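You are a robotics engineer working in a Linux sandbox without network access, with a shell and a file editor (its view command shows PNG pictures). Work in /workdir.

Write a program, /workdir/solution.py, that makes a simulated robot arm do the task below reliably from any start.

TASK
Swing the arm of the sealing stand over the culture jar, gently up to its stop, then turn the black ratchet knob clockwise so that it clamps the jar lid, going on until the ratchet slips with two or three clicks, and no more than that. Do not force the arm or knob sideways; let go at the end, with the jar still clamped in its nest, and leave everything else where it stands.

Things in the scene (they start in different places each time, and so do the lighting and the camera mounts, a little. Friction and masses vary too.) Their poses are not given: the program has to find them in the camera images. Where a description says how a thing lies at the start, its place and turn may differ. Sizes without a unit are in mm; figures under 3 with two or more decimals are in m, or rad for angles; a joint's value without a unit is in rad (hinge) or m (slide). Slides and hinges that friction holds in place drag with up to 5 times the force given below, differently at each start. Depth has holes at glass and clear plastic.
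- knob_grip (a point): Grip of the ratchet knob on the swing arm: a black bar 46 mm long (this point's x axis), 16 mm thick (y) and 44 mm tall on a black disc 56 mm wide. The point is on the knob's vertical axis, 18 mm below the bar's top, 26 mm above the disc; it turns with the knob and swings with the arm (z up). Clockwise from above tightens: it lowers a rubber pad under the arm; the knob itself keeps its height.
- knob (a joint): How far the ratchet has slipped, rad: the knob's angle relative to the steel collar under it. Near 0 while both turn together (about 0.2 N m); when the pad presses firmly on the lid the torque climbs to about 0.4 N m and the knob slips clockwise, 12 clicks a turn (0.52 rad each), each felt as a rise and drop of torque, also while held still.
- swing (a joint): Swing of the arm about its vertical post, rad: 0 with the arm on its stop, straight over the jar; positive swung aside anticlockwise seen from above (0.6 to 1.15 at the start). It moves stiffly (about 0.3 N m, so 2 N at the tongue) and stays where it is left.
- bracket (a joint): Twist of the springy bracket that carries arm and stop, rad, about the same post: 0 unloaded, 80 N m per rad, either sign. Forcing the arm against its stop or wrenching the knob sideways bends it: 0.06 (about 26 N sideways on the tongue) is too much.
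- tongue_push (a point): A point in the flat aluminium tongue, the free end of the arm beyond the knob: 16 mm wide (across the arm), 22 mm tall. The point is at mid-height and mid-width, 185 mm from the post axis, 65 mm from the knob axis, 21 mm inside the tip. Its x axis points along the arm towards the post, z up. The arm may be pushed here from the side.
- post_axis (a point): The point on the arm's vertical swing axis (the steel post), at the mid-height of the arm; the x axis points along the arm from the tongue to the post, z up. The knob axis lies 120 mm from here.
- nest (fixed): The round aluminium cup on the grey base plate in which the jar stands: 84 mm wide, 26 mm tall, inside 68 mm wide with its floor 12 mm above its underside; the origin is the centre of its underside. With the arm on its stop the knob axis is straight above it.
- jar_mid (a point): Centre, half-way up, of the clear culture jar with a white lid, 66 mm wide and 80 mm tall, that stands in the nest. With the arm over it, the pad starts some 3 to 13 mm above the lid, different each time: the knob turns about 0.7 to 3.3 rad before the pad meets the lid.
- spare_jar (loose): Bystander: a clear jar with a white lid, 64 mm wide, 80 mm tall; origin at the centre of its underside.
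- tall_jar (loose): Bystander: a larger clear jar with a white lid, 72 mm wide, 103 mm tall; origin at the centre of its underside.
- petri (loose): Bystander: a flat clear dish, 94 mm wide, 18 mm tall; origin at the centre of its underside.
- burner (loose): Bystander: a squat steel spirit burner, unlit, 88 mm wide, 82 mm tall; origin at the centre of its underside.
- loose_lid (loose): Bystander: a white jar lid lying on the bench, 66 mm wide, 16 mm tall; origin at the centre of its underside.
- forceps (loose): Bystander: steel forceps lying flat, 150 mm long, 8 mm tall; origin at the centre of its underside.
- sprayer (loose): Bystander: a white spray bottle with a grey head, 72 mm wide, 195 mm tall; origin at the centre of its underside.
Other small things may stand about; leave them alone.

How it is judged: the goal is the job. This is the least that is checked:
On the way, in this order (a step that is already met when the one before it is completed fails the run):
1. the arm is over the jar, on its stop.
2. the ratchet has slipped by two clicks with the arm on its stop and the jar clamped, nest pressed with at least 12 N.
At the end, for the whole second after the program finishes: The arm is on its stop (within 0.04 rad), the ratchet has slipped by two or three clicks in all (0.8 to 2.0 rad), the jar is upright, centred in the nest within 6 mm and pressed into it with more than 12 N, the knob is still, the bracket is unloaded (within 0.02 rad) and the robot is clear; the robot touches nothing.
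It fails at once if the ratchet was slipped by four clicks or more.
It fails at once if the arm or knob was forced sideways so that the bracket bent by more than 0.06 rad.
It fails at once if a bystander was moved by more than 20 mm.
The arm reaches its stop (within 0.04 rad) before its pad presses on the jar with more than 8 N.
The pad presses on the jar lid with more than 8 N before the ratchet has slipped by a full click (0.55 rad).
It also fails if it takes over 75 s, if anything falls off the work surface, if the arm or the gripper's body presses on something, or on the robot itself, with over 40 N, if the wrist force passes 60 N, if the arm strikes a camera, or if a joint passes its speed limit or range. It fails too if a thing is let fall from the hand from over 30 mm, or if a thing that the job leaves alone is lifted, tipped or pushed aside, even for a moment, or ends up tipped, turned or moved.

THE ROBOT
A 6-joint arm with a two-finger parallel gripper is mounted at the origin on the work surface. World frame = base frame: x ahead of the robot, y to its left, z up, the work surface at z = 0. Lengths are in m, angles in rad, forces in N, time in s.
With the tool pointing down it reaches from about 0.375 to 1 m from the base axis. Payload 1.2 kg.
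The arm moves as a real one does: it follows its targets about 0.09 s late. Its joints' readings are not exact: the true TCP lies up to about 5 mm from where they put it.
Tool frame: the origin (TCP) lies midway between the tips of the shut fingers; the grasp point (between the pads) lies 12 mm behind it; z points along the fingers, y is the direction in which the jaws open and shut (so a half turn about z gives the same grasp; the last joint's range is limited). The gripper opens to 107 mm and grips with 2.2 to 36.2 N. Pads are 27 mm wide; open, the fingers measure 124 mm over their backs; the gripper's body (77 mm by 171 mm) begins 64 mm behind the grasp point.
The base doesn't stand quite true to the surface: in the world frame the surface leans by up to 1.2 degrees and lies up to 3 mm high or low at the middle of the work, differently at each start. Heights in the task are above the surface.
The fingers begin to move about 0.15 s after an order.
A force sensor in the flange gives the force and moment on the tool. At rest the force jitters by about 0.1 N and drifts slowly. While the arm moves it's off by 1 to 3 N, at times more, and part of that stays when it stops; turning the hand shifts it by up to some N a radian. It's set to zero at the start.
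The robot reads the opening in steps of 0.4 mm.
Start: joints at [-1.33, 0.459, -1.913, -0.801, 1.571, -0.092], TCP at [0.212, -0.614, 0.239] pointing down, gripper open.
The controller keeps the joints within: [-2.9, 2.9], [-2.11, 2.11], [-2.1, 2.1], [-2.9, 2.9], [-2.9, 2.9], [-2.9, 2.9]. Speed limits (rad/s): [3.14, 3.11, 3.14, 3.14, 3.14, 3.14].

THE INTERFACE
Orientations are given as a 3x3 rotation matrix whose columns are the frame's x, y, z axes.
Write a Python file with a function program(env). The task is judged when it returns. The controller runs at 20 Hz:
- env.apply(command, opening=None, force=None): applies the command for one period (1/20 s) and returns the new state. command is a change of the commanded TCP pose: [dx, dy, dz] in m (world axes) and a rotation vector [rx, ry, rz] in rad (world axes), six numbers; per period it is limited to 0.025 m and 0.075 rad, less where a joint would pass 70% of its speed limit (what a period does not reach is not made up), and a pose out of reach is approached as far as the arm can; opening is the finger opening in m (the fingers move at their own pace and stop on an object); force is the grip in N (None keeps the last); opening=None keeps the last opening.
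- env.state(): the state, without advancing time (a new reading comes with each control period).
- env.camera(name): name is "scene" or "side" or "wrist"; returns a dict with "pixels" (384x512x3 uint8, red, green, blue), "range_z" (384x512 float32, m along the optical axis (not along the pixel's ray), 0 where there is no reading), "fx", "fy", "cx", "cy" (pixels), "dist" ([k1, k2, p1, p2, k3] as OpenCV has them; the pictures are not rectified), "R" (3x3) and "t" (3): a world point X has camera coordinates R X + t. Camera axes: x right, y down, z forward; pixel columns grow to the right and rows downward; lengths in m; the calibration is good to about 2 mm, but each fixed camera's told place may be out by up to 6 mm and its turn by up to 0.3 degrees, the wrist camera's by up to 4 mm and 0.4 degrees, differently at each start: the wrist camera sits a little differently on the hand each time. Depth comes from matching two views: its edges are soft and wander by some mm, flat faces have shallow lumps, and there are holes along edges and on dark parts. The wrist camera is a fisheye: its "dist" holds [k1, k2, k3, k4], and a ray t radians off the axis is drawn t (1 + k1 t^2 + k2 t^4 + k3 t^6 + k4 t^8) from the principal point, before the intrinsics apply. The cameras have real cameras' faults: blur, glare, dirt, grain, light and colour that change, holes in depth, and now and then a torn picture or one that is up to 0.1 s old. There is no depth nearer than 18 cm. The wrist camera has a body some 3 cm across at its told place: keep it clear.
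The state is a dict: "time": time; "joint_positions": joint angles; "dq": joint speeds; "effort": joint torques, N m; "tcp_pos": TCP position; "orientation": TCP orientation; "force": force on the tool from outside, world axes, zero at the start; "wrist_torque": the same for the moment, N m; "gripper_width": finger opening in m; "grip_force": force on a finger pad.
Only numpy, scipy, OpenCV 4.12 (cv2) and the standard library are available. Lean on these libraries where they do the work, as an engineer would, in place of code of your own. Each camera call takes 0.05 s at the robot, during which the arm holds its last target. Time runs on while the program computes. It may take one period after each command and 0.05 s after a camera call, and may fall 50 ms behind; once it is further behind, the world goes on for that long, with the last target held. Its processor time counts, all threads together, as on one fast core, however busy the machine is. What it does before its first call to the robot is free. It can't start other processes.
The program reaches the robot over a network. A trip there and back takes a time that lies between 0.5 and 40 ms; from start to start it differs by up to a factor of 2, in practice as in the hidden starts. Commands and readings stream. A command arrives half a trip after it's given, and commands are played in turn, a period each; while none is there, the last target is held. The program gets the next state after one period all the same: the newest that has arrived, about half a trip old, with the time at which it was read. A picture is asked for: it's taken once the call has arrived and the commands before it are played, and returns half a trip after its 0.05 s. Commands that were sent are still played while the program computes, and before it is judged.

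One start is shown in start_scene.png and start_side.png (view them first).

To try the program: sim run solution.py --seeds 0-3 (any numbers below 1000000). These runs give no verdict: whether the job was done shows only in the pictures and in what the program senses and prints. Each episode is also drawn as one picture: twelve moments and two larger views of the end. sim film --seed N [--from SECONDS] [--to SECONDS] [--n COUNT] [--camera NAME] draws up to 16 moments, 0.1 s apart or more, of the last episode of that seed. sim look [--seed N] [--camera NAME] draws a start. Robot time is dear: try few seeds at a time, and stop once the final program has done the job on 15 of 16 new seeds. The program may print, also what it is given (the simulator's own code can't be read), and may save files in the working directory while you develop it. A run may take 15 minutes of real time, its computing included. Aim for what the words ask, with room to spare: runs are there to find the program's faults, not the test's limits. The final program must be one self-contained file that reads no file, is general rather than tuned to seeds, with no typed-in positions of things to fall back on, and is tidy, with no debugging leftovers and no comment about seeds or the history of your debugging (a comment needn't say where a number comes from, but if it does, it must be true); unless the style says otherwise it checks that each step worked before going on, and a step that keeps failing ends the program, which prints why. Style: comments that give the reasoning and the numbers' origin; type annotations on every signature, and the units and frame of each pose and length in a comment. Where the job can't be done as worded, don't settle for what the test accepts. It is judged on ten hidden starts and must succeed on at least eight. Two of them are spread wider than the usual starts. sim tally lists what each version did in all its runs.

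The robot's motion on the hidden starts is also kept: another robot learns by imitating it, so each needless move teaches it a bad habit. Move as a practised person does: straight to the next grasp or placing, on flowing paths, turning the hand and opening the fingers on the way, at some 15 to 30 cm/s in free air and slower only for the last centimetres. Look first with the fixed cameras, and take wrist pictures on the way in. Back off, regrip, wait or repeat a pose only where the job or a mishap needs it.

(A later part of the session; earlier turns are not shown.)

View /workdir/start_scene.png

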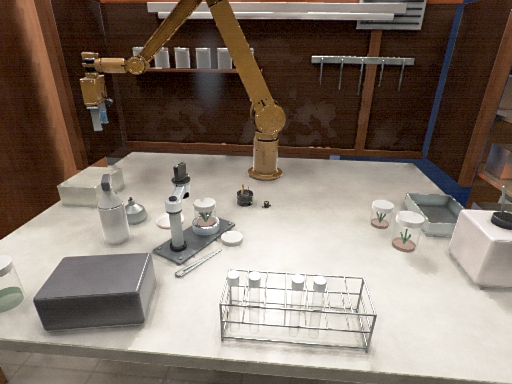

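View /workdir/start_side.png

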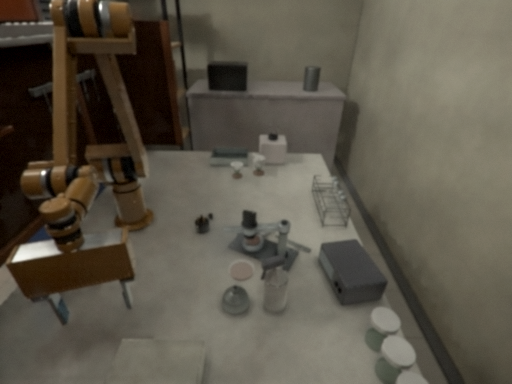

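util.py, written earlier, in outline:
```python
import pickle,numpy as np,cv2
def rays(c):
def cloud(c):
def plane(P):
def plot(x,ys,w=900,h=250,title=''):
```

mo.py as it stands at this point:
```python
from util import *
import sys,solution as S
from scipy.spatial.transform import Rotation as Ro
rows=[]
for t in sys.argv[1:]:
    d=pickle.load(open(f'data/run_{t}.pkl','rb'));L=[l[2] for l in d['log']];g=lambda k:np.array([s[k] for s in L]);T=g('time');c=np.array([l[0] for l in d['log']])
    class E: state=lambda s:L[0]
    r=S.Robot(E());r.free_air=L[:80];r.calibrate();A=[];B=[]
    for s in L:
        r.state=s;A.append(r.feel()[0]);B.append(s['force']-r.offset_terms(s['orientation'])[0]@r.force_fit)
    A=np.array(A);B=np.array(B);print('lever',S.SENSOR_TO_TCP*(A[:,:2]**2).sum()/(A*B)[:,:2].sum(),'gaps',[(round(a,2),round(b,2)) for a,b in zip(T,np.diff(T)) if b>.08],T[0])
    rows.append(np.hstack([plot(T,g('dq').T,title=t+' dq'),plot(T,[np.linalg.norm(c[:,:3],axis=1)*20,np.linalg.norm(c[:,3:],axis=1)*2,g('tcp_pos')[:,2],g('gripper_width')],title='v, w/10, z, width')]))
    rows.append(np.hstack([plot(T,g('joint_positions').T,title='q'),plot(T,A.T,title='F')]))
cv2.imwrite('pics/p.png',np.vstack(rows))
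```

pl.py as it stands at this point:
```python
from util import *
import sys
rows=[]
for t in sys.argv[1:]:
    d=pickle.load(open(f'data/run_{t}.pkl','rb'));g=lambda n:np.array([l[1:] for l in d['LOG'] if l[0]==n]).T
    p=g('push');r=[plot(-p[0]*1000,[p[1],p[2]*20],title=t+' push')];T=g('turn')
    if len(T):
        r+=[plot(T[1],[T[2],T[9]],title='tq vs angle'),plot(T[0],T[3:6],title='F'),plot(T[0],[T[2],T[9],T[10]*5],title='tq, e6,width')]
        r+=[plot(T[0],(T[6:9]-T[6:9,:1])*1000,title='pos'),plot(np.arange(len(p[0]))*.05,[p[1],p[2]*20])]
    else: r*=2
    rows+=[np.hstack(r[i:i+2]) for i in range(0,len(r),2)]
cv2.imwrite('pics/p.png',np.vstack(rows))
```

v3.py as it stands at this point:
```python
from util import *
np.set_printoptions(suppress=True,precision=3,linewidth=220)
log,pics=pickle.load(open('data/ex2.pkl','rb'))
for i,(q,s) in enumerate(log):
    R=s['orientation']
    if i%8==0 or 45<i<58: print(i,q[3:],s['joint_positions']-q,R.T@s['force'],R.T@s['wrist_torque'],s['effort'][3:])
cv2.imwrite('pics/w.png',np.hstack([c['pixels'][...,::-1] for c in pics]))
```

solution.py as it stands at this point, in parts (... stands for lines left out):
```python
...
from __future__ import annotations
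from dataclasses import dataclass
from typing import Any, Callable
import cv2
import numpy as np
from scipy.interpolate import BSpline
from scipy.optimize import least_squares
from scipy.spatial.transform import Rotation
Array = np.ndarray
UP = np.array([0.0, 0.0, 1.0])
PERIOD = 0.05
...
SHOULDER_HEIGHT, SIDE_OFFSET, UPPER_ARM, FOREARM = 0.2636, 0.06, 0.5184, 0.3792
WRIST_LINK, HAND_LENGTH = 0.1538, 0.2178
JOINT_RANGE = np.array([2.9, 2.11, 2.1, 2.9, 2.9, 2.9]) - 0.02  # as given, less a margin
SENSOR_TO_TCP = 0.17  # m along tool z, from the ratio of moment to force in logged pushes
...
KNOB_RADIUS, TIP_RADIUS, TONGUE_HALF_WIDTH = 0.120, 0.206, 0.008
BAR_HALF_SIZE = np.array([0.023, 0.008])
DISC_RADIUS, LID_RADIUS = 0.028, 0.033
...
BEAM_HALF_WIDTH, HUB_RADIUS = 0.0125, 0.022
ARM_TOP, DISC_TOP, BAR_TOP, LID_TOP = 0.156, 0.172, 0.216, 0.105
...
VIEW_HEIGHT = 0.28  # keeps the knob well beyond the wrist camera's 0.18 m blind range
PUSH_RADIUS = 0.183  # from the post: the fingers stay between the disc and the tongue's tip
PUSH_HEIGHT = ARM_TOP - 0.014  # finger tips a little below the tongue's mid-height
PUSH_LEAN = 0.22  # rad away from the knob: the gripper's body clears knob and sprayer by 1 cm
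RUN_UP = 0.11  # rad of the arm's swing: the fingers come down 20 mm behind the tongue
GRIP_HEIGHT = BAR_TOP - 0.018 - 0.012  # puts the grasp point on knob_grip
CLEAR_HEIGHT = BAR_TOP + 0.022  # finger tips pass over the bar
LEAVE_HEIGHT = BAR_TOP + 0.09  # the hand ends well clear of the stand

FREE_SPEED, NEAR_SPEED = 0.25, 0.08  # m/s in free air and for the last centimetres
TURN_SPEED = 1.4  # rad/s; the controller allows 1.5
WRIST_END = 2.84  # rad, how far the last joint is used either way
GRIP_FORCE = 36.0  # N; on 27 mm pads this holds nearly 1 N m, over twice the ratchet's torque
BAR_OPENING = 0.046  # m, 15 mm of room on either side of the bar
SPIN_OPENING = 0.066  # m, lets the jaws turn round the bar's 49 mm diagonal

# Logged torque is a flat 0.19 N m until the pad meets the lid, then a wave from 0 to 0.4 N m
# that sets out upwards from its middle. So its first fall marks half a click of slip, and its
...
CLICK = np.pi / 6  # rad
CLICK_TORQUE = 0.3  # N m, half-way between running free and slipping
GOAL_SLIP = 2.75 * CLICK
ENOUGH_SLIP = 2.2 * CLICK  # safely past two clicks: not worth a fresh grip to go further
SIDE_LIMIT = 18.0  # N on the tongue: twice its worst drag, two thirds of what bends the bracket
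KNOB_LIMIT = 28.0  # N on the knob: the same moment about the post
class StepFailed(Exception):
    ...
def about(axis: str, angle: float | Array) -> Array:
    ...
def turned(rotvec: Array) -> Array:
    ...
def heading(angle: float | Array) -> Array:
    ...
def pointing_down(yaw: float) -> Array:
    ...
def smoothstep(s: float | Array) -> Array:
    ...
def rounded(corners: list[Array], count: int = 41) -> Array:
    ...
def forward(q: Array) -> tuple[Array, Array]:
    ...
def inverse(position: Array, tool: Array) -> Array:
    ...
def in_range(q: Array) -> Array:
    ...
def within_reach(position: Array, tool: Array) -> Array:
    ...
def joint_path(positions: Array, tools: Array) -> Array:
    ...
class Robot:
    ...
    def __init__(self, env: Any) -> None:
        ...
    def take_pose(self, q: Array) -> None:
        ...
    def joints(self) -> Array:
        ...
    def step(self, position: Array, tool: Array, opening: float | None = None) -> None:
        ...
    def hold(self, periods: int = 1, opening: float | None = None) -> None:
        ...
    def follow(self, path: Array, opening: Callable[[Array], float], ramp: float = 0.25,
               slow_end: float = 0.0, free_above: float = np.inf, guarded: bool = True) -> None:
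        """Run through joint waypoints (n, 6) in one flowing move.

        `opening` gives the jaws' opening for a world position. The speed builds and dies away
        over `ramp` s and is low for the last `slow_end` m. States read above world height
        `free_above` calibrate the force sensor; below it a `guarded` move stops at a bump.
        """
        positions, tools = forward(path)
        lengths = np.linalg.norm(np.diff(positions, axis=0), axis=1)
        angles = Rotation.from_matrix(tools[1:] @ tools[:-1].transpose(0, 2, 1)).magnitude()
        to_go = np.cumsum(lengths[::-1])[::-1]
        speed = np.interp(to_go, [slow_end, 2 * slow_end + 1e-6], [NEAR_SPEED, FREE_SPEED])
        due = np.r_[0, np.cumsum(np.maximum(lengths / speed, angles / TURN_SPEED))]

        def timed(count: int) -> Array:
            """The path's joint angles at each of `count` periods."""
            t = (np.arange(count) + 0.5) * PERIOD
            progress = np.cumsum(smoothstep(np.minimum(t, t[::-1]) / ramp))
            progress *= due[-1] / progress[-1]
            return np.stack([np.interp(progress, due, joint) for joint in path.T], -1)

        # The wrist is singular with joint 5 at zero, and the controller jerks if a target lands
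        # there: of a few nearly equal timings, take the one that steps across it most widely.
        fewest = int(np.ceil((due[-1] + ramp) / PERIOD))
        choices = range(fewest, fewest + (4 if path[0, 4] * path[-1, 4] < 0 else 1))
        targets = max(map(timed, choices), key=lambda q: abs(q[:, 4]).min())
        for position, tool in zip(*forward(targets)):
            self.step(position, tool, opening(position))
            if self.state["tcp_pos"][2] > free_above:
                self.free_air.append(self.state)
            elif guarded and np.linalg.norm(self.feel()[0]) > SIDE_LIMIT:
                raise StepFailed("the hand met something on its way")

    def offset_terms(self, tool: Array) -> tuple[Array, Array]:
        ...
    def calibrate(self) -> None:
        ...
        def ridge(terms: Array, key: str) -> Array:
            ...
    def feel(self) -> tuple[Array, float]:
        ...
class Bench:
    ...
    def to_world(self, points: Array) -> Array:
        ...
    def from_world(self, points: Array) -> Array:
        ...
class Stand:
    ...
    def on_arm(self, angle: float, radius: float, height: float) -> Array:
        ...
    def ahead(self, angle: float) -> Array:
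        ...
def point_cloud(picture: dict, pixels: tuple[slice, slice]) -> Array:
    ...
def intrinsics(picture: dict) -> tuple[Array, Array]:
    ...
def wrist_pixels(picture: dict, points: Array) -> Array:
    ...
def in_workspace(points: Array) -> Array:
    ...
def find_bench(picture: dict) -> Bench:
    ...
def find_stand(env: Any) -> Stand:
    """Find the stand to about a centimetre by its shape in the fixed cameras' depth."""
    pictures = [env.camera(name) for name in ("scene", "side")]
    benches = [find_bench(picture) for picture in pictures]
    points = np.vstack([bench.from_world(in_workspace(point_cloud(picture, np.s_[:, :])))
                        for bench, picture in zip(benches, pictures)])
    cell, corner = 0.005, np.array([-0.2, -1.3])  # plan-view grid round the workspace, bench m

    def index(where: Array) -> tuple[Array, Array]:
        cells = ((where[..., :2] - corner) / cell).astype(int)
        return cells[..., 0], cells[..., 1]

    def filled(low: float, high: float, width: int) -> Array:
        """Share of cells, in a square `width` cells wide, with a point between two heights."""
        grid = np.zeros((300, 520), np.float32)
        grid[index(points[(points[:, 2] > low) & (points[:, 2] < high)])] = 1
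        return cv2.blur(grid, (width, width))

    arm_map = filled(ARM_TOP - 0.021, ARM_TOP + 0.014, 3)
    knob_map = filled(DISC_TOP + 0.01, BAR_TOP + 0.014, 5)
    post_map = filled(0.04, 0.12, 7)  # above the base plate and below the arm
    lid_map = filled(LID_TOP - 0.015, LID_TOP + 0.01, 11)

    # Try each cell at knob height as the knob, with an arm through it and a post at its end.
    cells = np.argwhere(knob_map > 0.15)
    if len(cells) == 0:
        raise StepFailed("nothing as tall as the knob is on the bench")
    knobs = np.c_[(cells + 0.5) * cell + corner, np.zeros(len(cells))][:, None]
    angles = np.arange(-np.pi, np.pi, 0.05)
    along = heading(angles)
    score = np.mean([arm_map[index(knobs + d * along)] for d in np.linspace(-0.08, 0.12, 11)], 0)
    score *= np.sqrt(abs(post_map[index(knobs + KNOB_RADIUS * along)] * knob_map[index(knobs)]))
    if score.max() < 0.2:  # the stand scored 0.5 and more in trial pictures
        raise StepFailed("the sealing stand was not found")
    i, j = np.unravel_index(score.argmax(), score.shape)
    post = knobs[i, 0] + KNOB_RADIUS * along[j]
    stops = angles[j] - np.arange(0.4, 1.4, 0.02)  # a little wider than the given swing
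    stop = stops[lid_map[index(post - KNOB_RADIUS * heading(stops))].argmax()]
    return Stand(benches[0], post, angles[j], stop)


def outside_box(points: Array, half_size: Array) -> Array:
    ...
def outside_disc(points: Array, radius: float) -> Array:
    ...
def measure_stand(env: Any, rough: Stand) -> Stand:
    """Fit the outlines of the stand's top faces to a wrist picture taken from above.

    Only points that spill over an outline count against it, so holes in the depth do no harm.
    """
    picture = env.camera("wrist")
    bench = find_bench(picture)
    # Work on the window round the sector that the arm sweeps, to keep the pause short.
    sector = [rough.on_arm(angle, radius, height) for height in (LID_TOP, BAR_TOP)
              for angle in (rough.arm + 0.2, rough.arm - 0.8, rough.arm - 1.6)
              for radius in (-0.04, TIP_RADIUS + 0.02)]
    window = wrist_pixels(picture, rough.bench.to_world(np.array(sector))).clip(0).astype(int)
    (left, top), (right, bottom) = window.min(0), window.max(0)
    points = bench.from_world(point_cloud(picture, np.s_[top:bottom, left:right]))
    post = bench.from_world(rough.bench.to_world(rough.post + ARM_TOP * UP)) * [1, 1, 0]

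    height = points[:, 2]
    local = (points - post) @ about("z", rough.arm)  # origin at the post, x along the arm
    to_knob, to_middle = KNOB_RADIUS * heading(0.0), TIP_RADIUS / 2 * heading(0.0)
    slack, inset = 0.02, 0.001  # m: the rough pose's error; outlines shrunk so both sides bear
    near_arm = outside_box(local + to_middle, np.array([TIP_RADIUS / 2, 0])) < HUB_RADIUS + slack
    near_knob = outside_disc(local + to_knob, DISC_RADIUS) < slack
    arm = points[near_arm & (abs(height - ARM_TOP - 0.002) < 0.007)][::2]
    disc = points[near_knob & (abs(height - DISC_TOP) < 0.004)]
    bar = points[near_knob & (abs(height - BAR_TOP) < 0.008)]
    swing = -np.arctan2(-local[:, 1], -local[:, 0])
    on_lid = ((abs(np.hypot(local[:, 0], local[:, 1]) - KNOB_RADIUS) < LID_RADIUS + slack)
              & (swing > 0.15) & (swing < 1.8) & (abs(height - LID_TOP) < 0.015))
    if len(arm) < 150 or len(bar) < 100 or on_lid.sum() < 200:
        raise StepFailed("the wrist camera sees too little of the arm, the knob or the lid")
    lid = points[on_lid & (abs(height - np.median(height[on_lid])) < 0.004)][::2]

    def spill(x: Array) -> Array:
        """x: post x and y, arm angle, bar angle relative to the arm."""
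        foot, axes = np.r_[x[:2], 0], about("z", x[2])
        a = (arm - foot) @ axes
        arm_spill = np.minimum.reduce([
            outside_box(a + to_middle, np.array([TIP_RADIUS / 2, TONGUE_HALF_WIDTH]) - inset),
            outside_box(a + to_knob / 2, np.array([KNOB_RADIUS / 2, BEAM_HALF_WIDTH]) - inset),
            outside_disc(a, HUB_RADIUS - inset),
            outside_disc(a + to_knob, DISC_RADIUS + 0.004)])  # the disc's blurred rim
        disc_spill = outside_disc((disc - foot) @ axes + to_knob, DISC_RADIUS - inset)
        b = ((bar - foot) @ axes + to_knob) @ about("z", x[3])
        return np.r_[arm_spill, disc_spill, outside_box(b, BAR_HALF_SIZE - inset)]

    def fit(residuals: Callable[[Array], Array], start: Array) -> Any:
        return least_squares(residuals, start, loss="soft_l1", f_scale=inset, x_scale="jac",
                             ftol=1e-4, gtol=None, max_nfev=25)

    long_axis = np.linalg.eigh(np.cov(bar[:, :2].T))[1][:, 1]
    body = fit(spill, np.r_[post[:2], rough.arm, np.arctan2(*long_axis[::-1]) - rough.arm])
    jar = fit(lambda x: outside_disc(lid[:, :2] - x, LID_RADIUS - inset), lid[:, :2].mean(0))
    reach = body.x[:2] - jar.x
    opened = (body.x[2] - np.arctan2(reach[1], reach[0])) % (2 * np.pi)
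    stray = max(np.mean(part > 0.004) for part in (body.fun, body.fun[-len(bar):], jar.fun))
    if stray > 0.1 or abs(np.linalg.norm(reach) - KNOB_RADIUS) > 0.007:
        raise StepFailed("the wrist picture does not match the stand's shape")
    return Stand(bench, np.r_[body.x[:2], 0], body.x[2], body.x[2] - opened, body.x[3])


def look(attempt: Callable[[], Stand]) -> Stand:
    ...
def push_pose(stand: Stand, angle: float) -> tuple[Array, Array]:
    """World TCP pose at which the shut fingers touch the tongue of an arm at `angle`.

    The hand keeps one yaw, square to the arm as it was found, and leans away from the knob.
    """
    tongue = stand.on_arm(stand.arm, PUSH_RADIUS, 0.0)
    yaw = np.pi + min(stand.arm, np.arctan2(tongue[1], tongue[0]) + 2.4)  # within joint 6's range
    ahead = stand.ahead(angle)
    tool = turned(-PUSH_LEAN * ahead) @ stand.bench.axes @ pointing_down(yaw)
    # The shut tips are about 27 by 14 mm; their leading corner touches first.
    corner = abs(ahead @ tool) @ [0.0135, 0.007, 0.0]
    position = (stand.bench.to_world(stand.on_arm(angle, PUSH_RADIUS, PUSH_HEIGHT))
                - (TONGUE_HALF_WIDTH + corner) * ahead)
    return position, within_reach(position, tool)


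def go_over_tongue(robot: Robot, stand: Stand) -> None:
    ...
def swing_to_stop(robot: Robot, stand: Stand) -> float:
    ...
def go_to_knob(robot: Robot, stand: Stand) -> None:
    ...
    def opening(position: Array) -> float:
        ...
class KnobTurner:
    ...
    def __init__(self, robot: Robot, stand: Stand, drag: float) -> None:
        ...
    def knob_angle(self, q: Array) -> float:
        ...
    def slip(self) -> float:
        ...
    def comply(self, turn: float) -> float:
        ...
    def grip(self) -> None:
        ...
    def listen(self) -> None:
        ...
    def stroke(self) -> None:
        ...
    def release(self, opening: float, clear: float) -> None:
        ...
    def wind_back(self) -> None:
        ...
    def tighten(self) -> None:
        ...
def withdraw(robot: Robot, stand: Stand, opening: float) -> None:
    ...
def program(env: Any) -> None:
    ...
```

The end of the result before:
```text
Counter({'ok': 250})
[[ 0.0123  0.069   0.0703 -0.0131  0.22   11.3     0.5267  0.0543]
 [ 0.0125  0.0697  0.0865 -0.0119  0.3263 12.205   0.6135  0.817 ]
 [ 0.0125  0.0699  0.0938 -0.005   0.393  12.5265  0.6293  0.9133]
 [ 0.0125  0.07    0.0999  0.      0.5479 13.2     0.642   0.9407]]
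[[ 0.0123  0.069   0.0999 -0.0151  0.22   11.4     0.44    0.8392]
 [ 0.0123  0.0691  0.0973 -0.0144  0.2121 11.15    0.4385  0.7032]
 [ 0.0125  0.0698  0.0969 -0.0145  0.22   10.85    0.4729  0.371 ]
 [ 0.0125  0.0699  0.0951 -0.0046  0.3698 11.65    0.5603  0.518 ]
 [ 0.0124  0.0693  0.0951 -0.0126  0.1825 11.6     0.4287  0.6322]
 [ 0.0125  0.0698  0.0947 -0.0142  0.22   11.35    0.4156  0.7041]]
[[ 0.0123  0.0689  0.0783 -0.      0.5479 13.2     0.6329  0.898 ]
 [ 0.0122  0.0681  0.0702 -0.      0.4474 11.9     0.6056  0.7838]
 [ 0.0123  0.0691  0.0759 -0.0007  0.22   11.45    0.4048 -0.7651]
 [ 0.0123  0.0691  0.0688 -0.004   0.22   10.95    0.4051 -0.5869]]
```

```bash
cd /workdir; python3 - <<'E'
s=open('solution.py').read()
def rep(a,b):
    global s
    assert s.count(a)==1,a
    s=s.replace(a,b)
rep("""    return position, within_reach(position, tool)
""","""    # Tipping at the ends of the reach brings the body nearer the knob: push higher, further out.
    tipped = min(np.linalg.norm(within_reach(position, tool)[:, 2] - tool[:, 2]) / 0.2, 1.0)
    position += tipped * (0.004 * UP - 0.008 * heading(angle))
    return position, within_reach(position, tool)
""")
rep("""        due = np.r_[0, np.cumsum(np.maximum(lengths / speed, angles / TURN_SPEED))]
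""","""        times = lengths / speed, angles / TURN_SPEED, abs(np.diff(path.T)).max(0) / JOINT_SPEED
        due = np.r_[0, np.cumsum(np.max(times, 0))]
""")
rep("WRIST_END = 2.84","JOINT_SPEED = 1.8  # rad/s; the controller allows 2.2\nWRIST_END = 2.84")
open('solution.py','w').write(s)
E
python3 fuzz.py; cat solution.py tail.py > dbg.py; sim run dbg.py --seeds 1-4
cat > pl.py <<'E'
from util import *
import sys
rows=[]
for t in sys.argv[1:]:
    d=pickle.load(open(f'data/run_{t}.pkl','rb'));T=np.array([l[1:] for l in d['LOG']]).T
    if len(T): rows.append(np.hstack([plot(T[1],[T[2]],650,title=t+' tq vs angle'),plot(T[0],np.r_[T[3:6],T[11:12]*20],650,title='F, w'),plot(T[0],(T[6:9]-T[6:9,:1])*1000,600,title='pos')]))
cv2.imwrite('pics/p.png',np.vstack(rows))
E
python3 pl.py $(ls -t data | grep run_ | head -4 | cut -c5-9)
```

View /workdir/pics/p.png

```text
Counter({'ok': 250})
[[ 0.0123  0.069   0.0703 -0.0132  0.22   11.3     0.5267  0.0543]
 [ 0.0125  0.0698  0.0865 -0.0125  0.3355 12.205   0.6135  0.817 ]
 [ 0.0125  0.0699  0.0886 -0.0101  0.404  12.5     0.6293  0.9133]
 [ 0.0125  0.07    0.09    0.      0.5706 13.25    0.642   0.9407]]
[[ 0.0125  0.0698  0.09   -0.0145  0.22   10.85    0.4729  0.371 ]
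 [ 0.0124  0.0697  0.0896 -0.0138  0.22   11.      0.4268  0.1413]
 [ 0.0124  0.0697  0.0896 -0.0126  0.1825 11.6     0.4287  0.6322]
 [ 0.0124  0.069   0.0892 -0.0151  0.22   11.4     0.44    0.8392]
 [ 0.0124  0.0694  0.0891 -0.0132  0.2744 11.5     0.5441  0.5855]
 [ 0.0124  0.0695  0.0891 -0.0163  0.2179 11.45    0.4239  0.8455]]
[[ 0.0123  0.0689  0.0783 -0.      0.5706 13.25    0.6329  0.898 ]
 [ 0.0123  0.0691  0.0759 -0.0035  0.22   11.45    0.4048 -0.7651]
 [ 0.0123  0.0688  0.0705 -0.0063  0.4643 11.8     0.6056  0.7838]
 [ 0.0123  0.0691  0.0688 -0.0063  0.22   10.95    0.4051 -0.5869]]
seed 1: ran (18.23 s)
  peaks (forces smoothed over 0.04 s; joint_speed as a share of its limit): {'wrist_N': 9.93, 'joint_speed': 0.45}
  printed:
    Jar clamped: 3 clicks felt, 1.44 rad of slip.
    tag 70413
    nest r 0.566 stop 0.42 swing 0.78 drag 1.03 beyond 0.3 | err ahead 2.3 radial 1.8 maxF 13.6 pull 4.0 lean 3.0 regrips 0 [1.61 2.15 2.64]
seed 2: ran (17.37 s)
  peaks (forces smoothed over 0.04 s; joint_speed as a share of its limit): {'wrist_N': 11.28, 'joint_speed': 0.45}
  printed:
    Jar clamped: 3 clicks felt, 1.44 rad of slip.
    tag 89761
    nest r 0.507 stop -0.72 swing 0.84 drag 0.70 beyond -2.5 | err ahead 4.9 radial -2.7 maxF 9.1 pull 5.4 lean 7.8 regrips 0 [2.68 3.22 3.76]
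seed 3: ran (20.9 s)
  peaks (forces smoothed over 0.04 s; joint_speed as a share of its limit): {'wrist_N': 7.99, 'joint_speed': 0.52}
  printed:
    Jar clamped: 3 clicks felt, 1.44 rad of slip.
    tag 78738
    nest r 0.480 stop 0.07 swing 0.83 drag 0.65 beyond -1.7 | err ahead 2.5 radial 2.0 maxF 8.6 pull 3.9 lean 3.0 regrips 1 [2.34 2.9  3.39]
seed 4: ran (16.97 s)
  peaks (forces smoothed over 0.04 s; joint_speed as a share of its limit): {'wrist_N': 8.21, 'joint_speed': 0.45}
  printed:
    Jar clamped: 3 clicks felt, 1.44 rad of slip.
    tag 52945
    nest r 0.498 stop 0.03 swing 0.83 drag 0.44 beyond -3.0 | err ahead 2.4 radial 2.3 maxF 11.9 pull 3.1 lean 5.7 regrips 0 [1.64 2.17 2.71]
seed 1 drawn, picture: /workdir/pics/film_26_1.png
seed 2 drawn, picture: /workdir/pics/film_26_2.png
seed 3 drawn, picture: /workdir/pics/film_26_3.png
seed 4 drawn, picture: /workdir/pics/film_26_4.png
4 run
```

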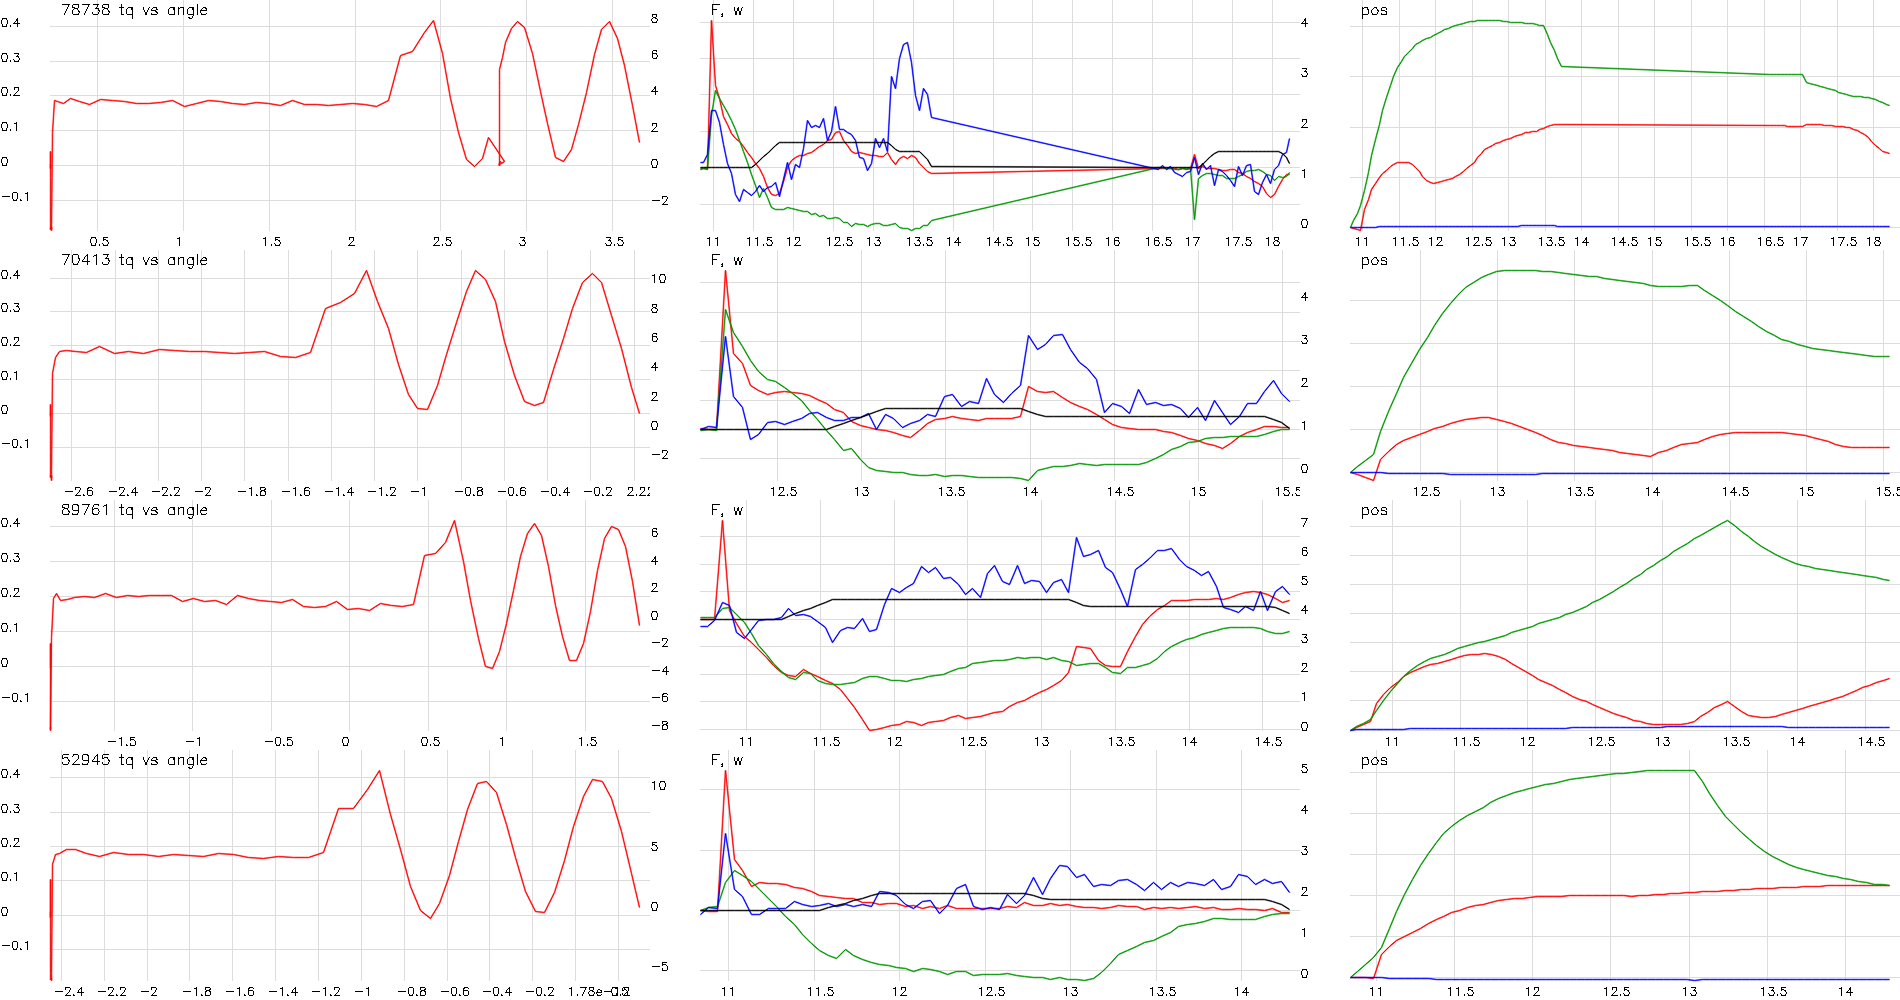

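```bash
cd /workdir; python3 - <<'E'
s=open('solution.py').read()
a="""    # The shut tips are about 27 by 14 mm; their leading corner touches first.
    corner = abs(ahead @ tool) @ [0.0135, 0.007, 0.0]"""
assert a in s
s=s.replace(a,"""    # In logged contacts the shut tips act as a peg 23 by 11 mm; its leading corner touches.
    corner = abs(ahead @ tool) @ [0.0115, 0.0055, 0.0]""")
open('solution.py','w').write(s)
E
cat solution.py tail.py > dbg.py; sim run dbg.py --seeds 10-15 | grep -v drawn
cat > vis.py <<'E'
from util import *
import glob,os
src=open('solution.py').read().replace("    if stray > 0.1","    print(len(arm),len(disc),len(bar),on_lid.sum(),'stray %.3f dist %.1f nfev %d bar %.2f'%(stray,np.linalg.norm(reach)*1e3,body.nfev,body.x[3]%np.pi),(body.x[:2]-post[:2]).round(4),round(body.x[2]-rough.arm,3))\n    if stray > 0.1").replace("    if score.max() < 0.2","    print('%.2f %.2f'%(score.max(),score[np.linalg.norm(knobs[:,0]-knobs[score.max(1).argmax(),0],axis=1)>.05].max()),end=' ')\n    if score.max() < 0.2")
exec(src);ims=[]
for f in sorted(glob.glob('data/run_*'),key=os.path.getmtime):
    d=pickle.load(open(f,'rb'));p=dict(d['pics'])
    class E: camera=lambda s,n:p[n]
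    print(f[9:14],end=' ');st=measure_stand(E(),find_stand(E()));c=p['wrist'];im=cv2.convertScaleAbs(c['pixels'][...,::-1],alpha=170/np.median(c['pixels'][:200]));im[c['range_z']==0,2]//=2
    im=cv2.resize(im,None,fx=2,fy=2);k=st.on_arm(st.arm,.12,BAR_TOP);a=np.linspace(0,6.3,30)
    for P in(k+np.array([[1,1,0],[1,-1,0],[-1,-1,0],[-1,1,0]])*[.023,.008,0]@about('z',st.arm+st.bar).T,st.on_arm(st.stop,.12,LID_TOP)+.033*heading(a),st.post+.16*UP+.022*heading(a)):
        cv2.polylines(im,[(wrist_pixels(c,st.bench.to_world(P))*2+1).astype('i4')],True,(0,0,255))
    ims.append(im[40:480,260:740])
while len(ims)%4: ims.append(ims[0]*0)
cv2.imwrite('pics/w.png',np.vstack([np.hstack(ims[i:i+4]) for i in range(0,len(ims),4)]))
E
python3 vis.py; python3 mo.py $(ls -t data | grep run_ | head -3 | cut -c5-9)
```

View /workdir/pics/w.png

View /workdir/pics/p.png

```text
seed 10: ran (17.26 s)
  peaks (forces smoothed over 0.04 s; joint_speed as a share of its limit): {'wrist_N': 10.82, 'joint_speed': 0.45}
  printed:
    Jar clamped: 3 clicks felt, 1.44 rad of slip.
    tag 72238
    nest r 0.553 stop -0.18 swing 0.92 drag 0.31 beyond -1.2 | err ahead 3.8 radial 1.1 maxF 15.1 pull 2.5 lean 4.6 regrips 0 [1.89 2.38 2.92]
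seed 11: ran (18.45 s)
  peaks (forces smoothed over 0.04 s; joint_speed as a share of its limit): {'wrist_N': 10.09, 'joint_speed': 0.45}
  printed:
    Jar clamped: 3 clicks felt, 1.44 rad of slip.
    tag 41082
    nest r 0.474 stop -0.29 swing 0.96 drag 1.07 beyond -5.2 | err ahead 6.1 radial -4.5 maxF 7.5 pull 5.4 lean 3.0 regrips 0 [3.29 3.83 4.33]
seed 12: ran (17.65 s)
  peaks (forces smoothed over 0.04 s; joint_speed as a share of its limit): {'wrist_N': 11.04, 'joint_speed': 0.45}
  printed:
    Jar clamped: 3 clicks felt, 1.44 rad of slip.
    tag 26556
    nest r 0.549 stop -0.18 swing 0.66 drag 0.51 beyond -6.2 | err ahead 6.1 radial 5.8 maxF 8.4 pull 7.1 lean 6.2 regrips 0 [2.46 2.99 3.48]
seed 13: ran (17.23 s)
  peaks (forces smoothed over 0.04 s; joint_speed as a share of its limit): {'wrist_N': 8.99, 'joint_speed': 0.45}
  printed:
    Jar clamped: 3 clicks felt, 1.44 rad of slip.
    tag 64043
    nest r 0.501 stop -0.22 swing 0.64 drag 0.55 beyond -6.5 | err ahead 3.8 radial 1.0 maxF 10.2 pull 4.2 lean 6.5 regrips 0 [2.33 2.87 3.41]
seed 14: ran (17.96 s)
  peaks (forces smoothed over 0.04 s; joint_speed as a share of its limit): {'wrist_N': 9.38, 'joint_speed': 0.51}
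  printed:
    Jar clamped: 2 clicks felt, 1.30 rad of slip.
    tag 06804
    nest r 0.574 stop 0.72 swing 0.96 drag 0.72 beyond -5.1 | err ahead 4.0 radial -3.1 maxF 10.3 pull 3.3 lean 3.0 regrips 0 [1.77 2.31]
seed 15: ran (17.37 s)
  peaks (forces smoothed over 0.04 s; joint_speed as a share of its limit): {'wrist_N': 17.42, 'joint_speed': 0.45}
  printed:
    Jar clamped: 3 clicks felt, 1.44 rad of slip.
    tag 10132
    nest r 0.531 stop -0.11 swing 0.91 drag 0.82 beyond -2.8 | err ahead 6.8 radial 1.4 maxF 19.7 pull 5.9 lean 8.8 regrips 0 [1.62 2.15 2.65]
6 run
41968 0.53 0.28 779 726 582 903 stray 0.002 dist 120.3 nfev 5 bar 3.12 [-0.0017  0.0017] -0.025
52945 0.64 0.29 841 568 544 1331 stray 0.002 dist 119.8 nfev 6 bar 2.27 [-0.0028  0.0077] 0.006
89761 0.61 0.36 942 777 534 1424 stray 0.002 dist 119.5 nfev 5 bar 2.40 [-0.0054  0.0007] 0.004
70413 0.52 0.33 951 795 628 1547 stray 0.001 dist 119.8 nfev 7 bar 2.27 [-0.0109 -0.0016] -0.012
78738 0.65 0.24 877 770 566 1415 stray 0.002 dist 119.2 nfev 6 bar 2.49 [-0.0078  0.0026] -0.007
72238 0.67 0.24 874 696 614 1399 stray 0.000 dist 119.6 nfev 5 bar 2.32 [-0.0049  0.0018] 0.028
64043 0.63 0.31 877 760 584 1483 stray 0.001 dist 119.3 nfev 6 bar 2.68 [-0.0009  0.0078] 0.01
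41082 0.61 0.22 849 840 614 1295 stray 0.002 dist 120.3 nfev 5 bar 2.83 [-0.0025 -0.0001] -0.046
26556 0.61 0.28 882 780 575 1535 stray 0.001 dist 119.4 nfev 6 bar 2.86 [-0.0037  0.0092] 0.017
06804 0.49 0.27 999 841 678 1640 stray 0.001 dist 119.2 nfev 5 bar 2.33 [0.0002 0.0023] -0.029
10132 0.66 0.35 934 706 686 1428 stray 0.001 dist 119.5 nfev 6 bar 2.11 [-0.007  -0.0013] -0.008
lever 0.16504613629015935 gaps [(np.float64(5.03), np.float64(0.11))] 0.175
lever 0.15172439499561718 gaps [(np.float64(5.67), np.float64(0.11))] 0.1667
lever 0.1567341404792982 gaps [(np.float64(5.02), np.float64(0.11))] 0.1667
```

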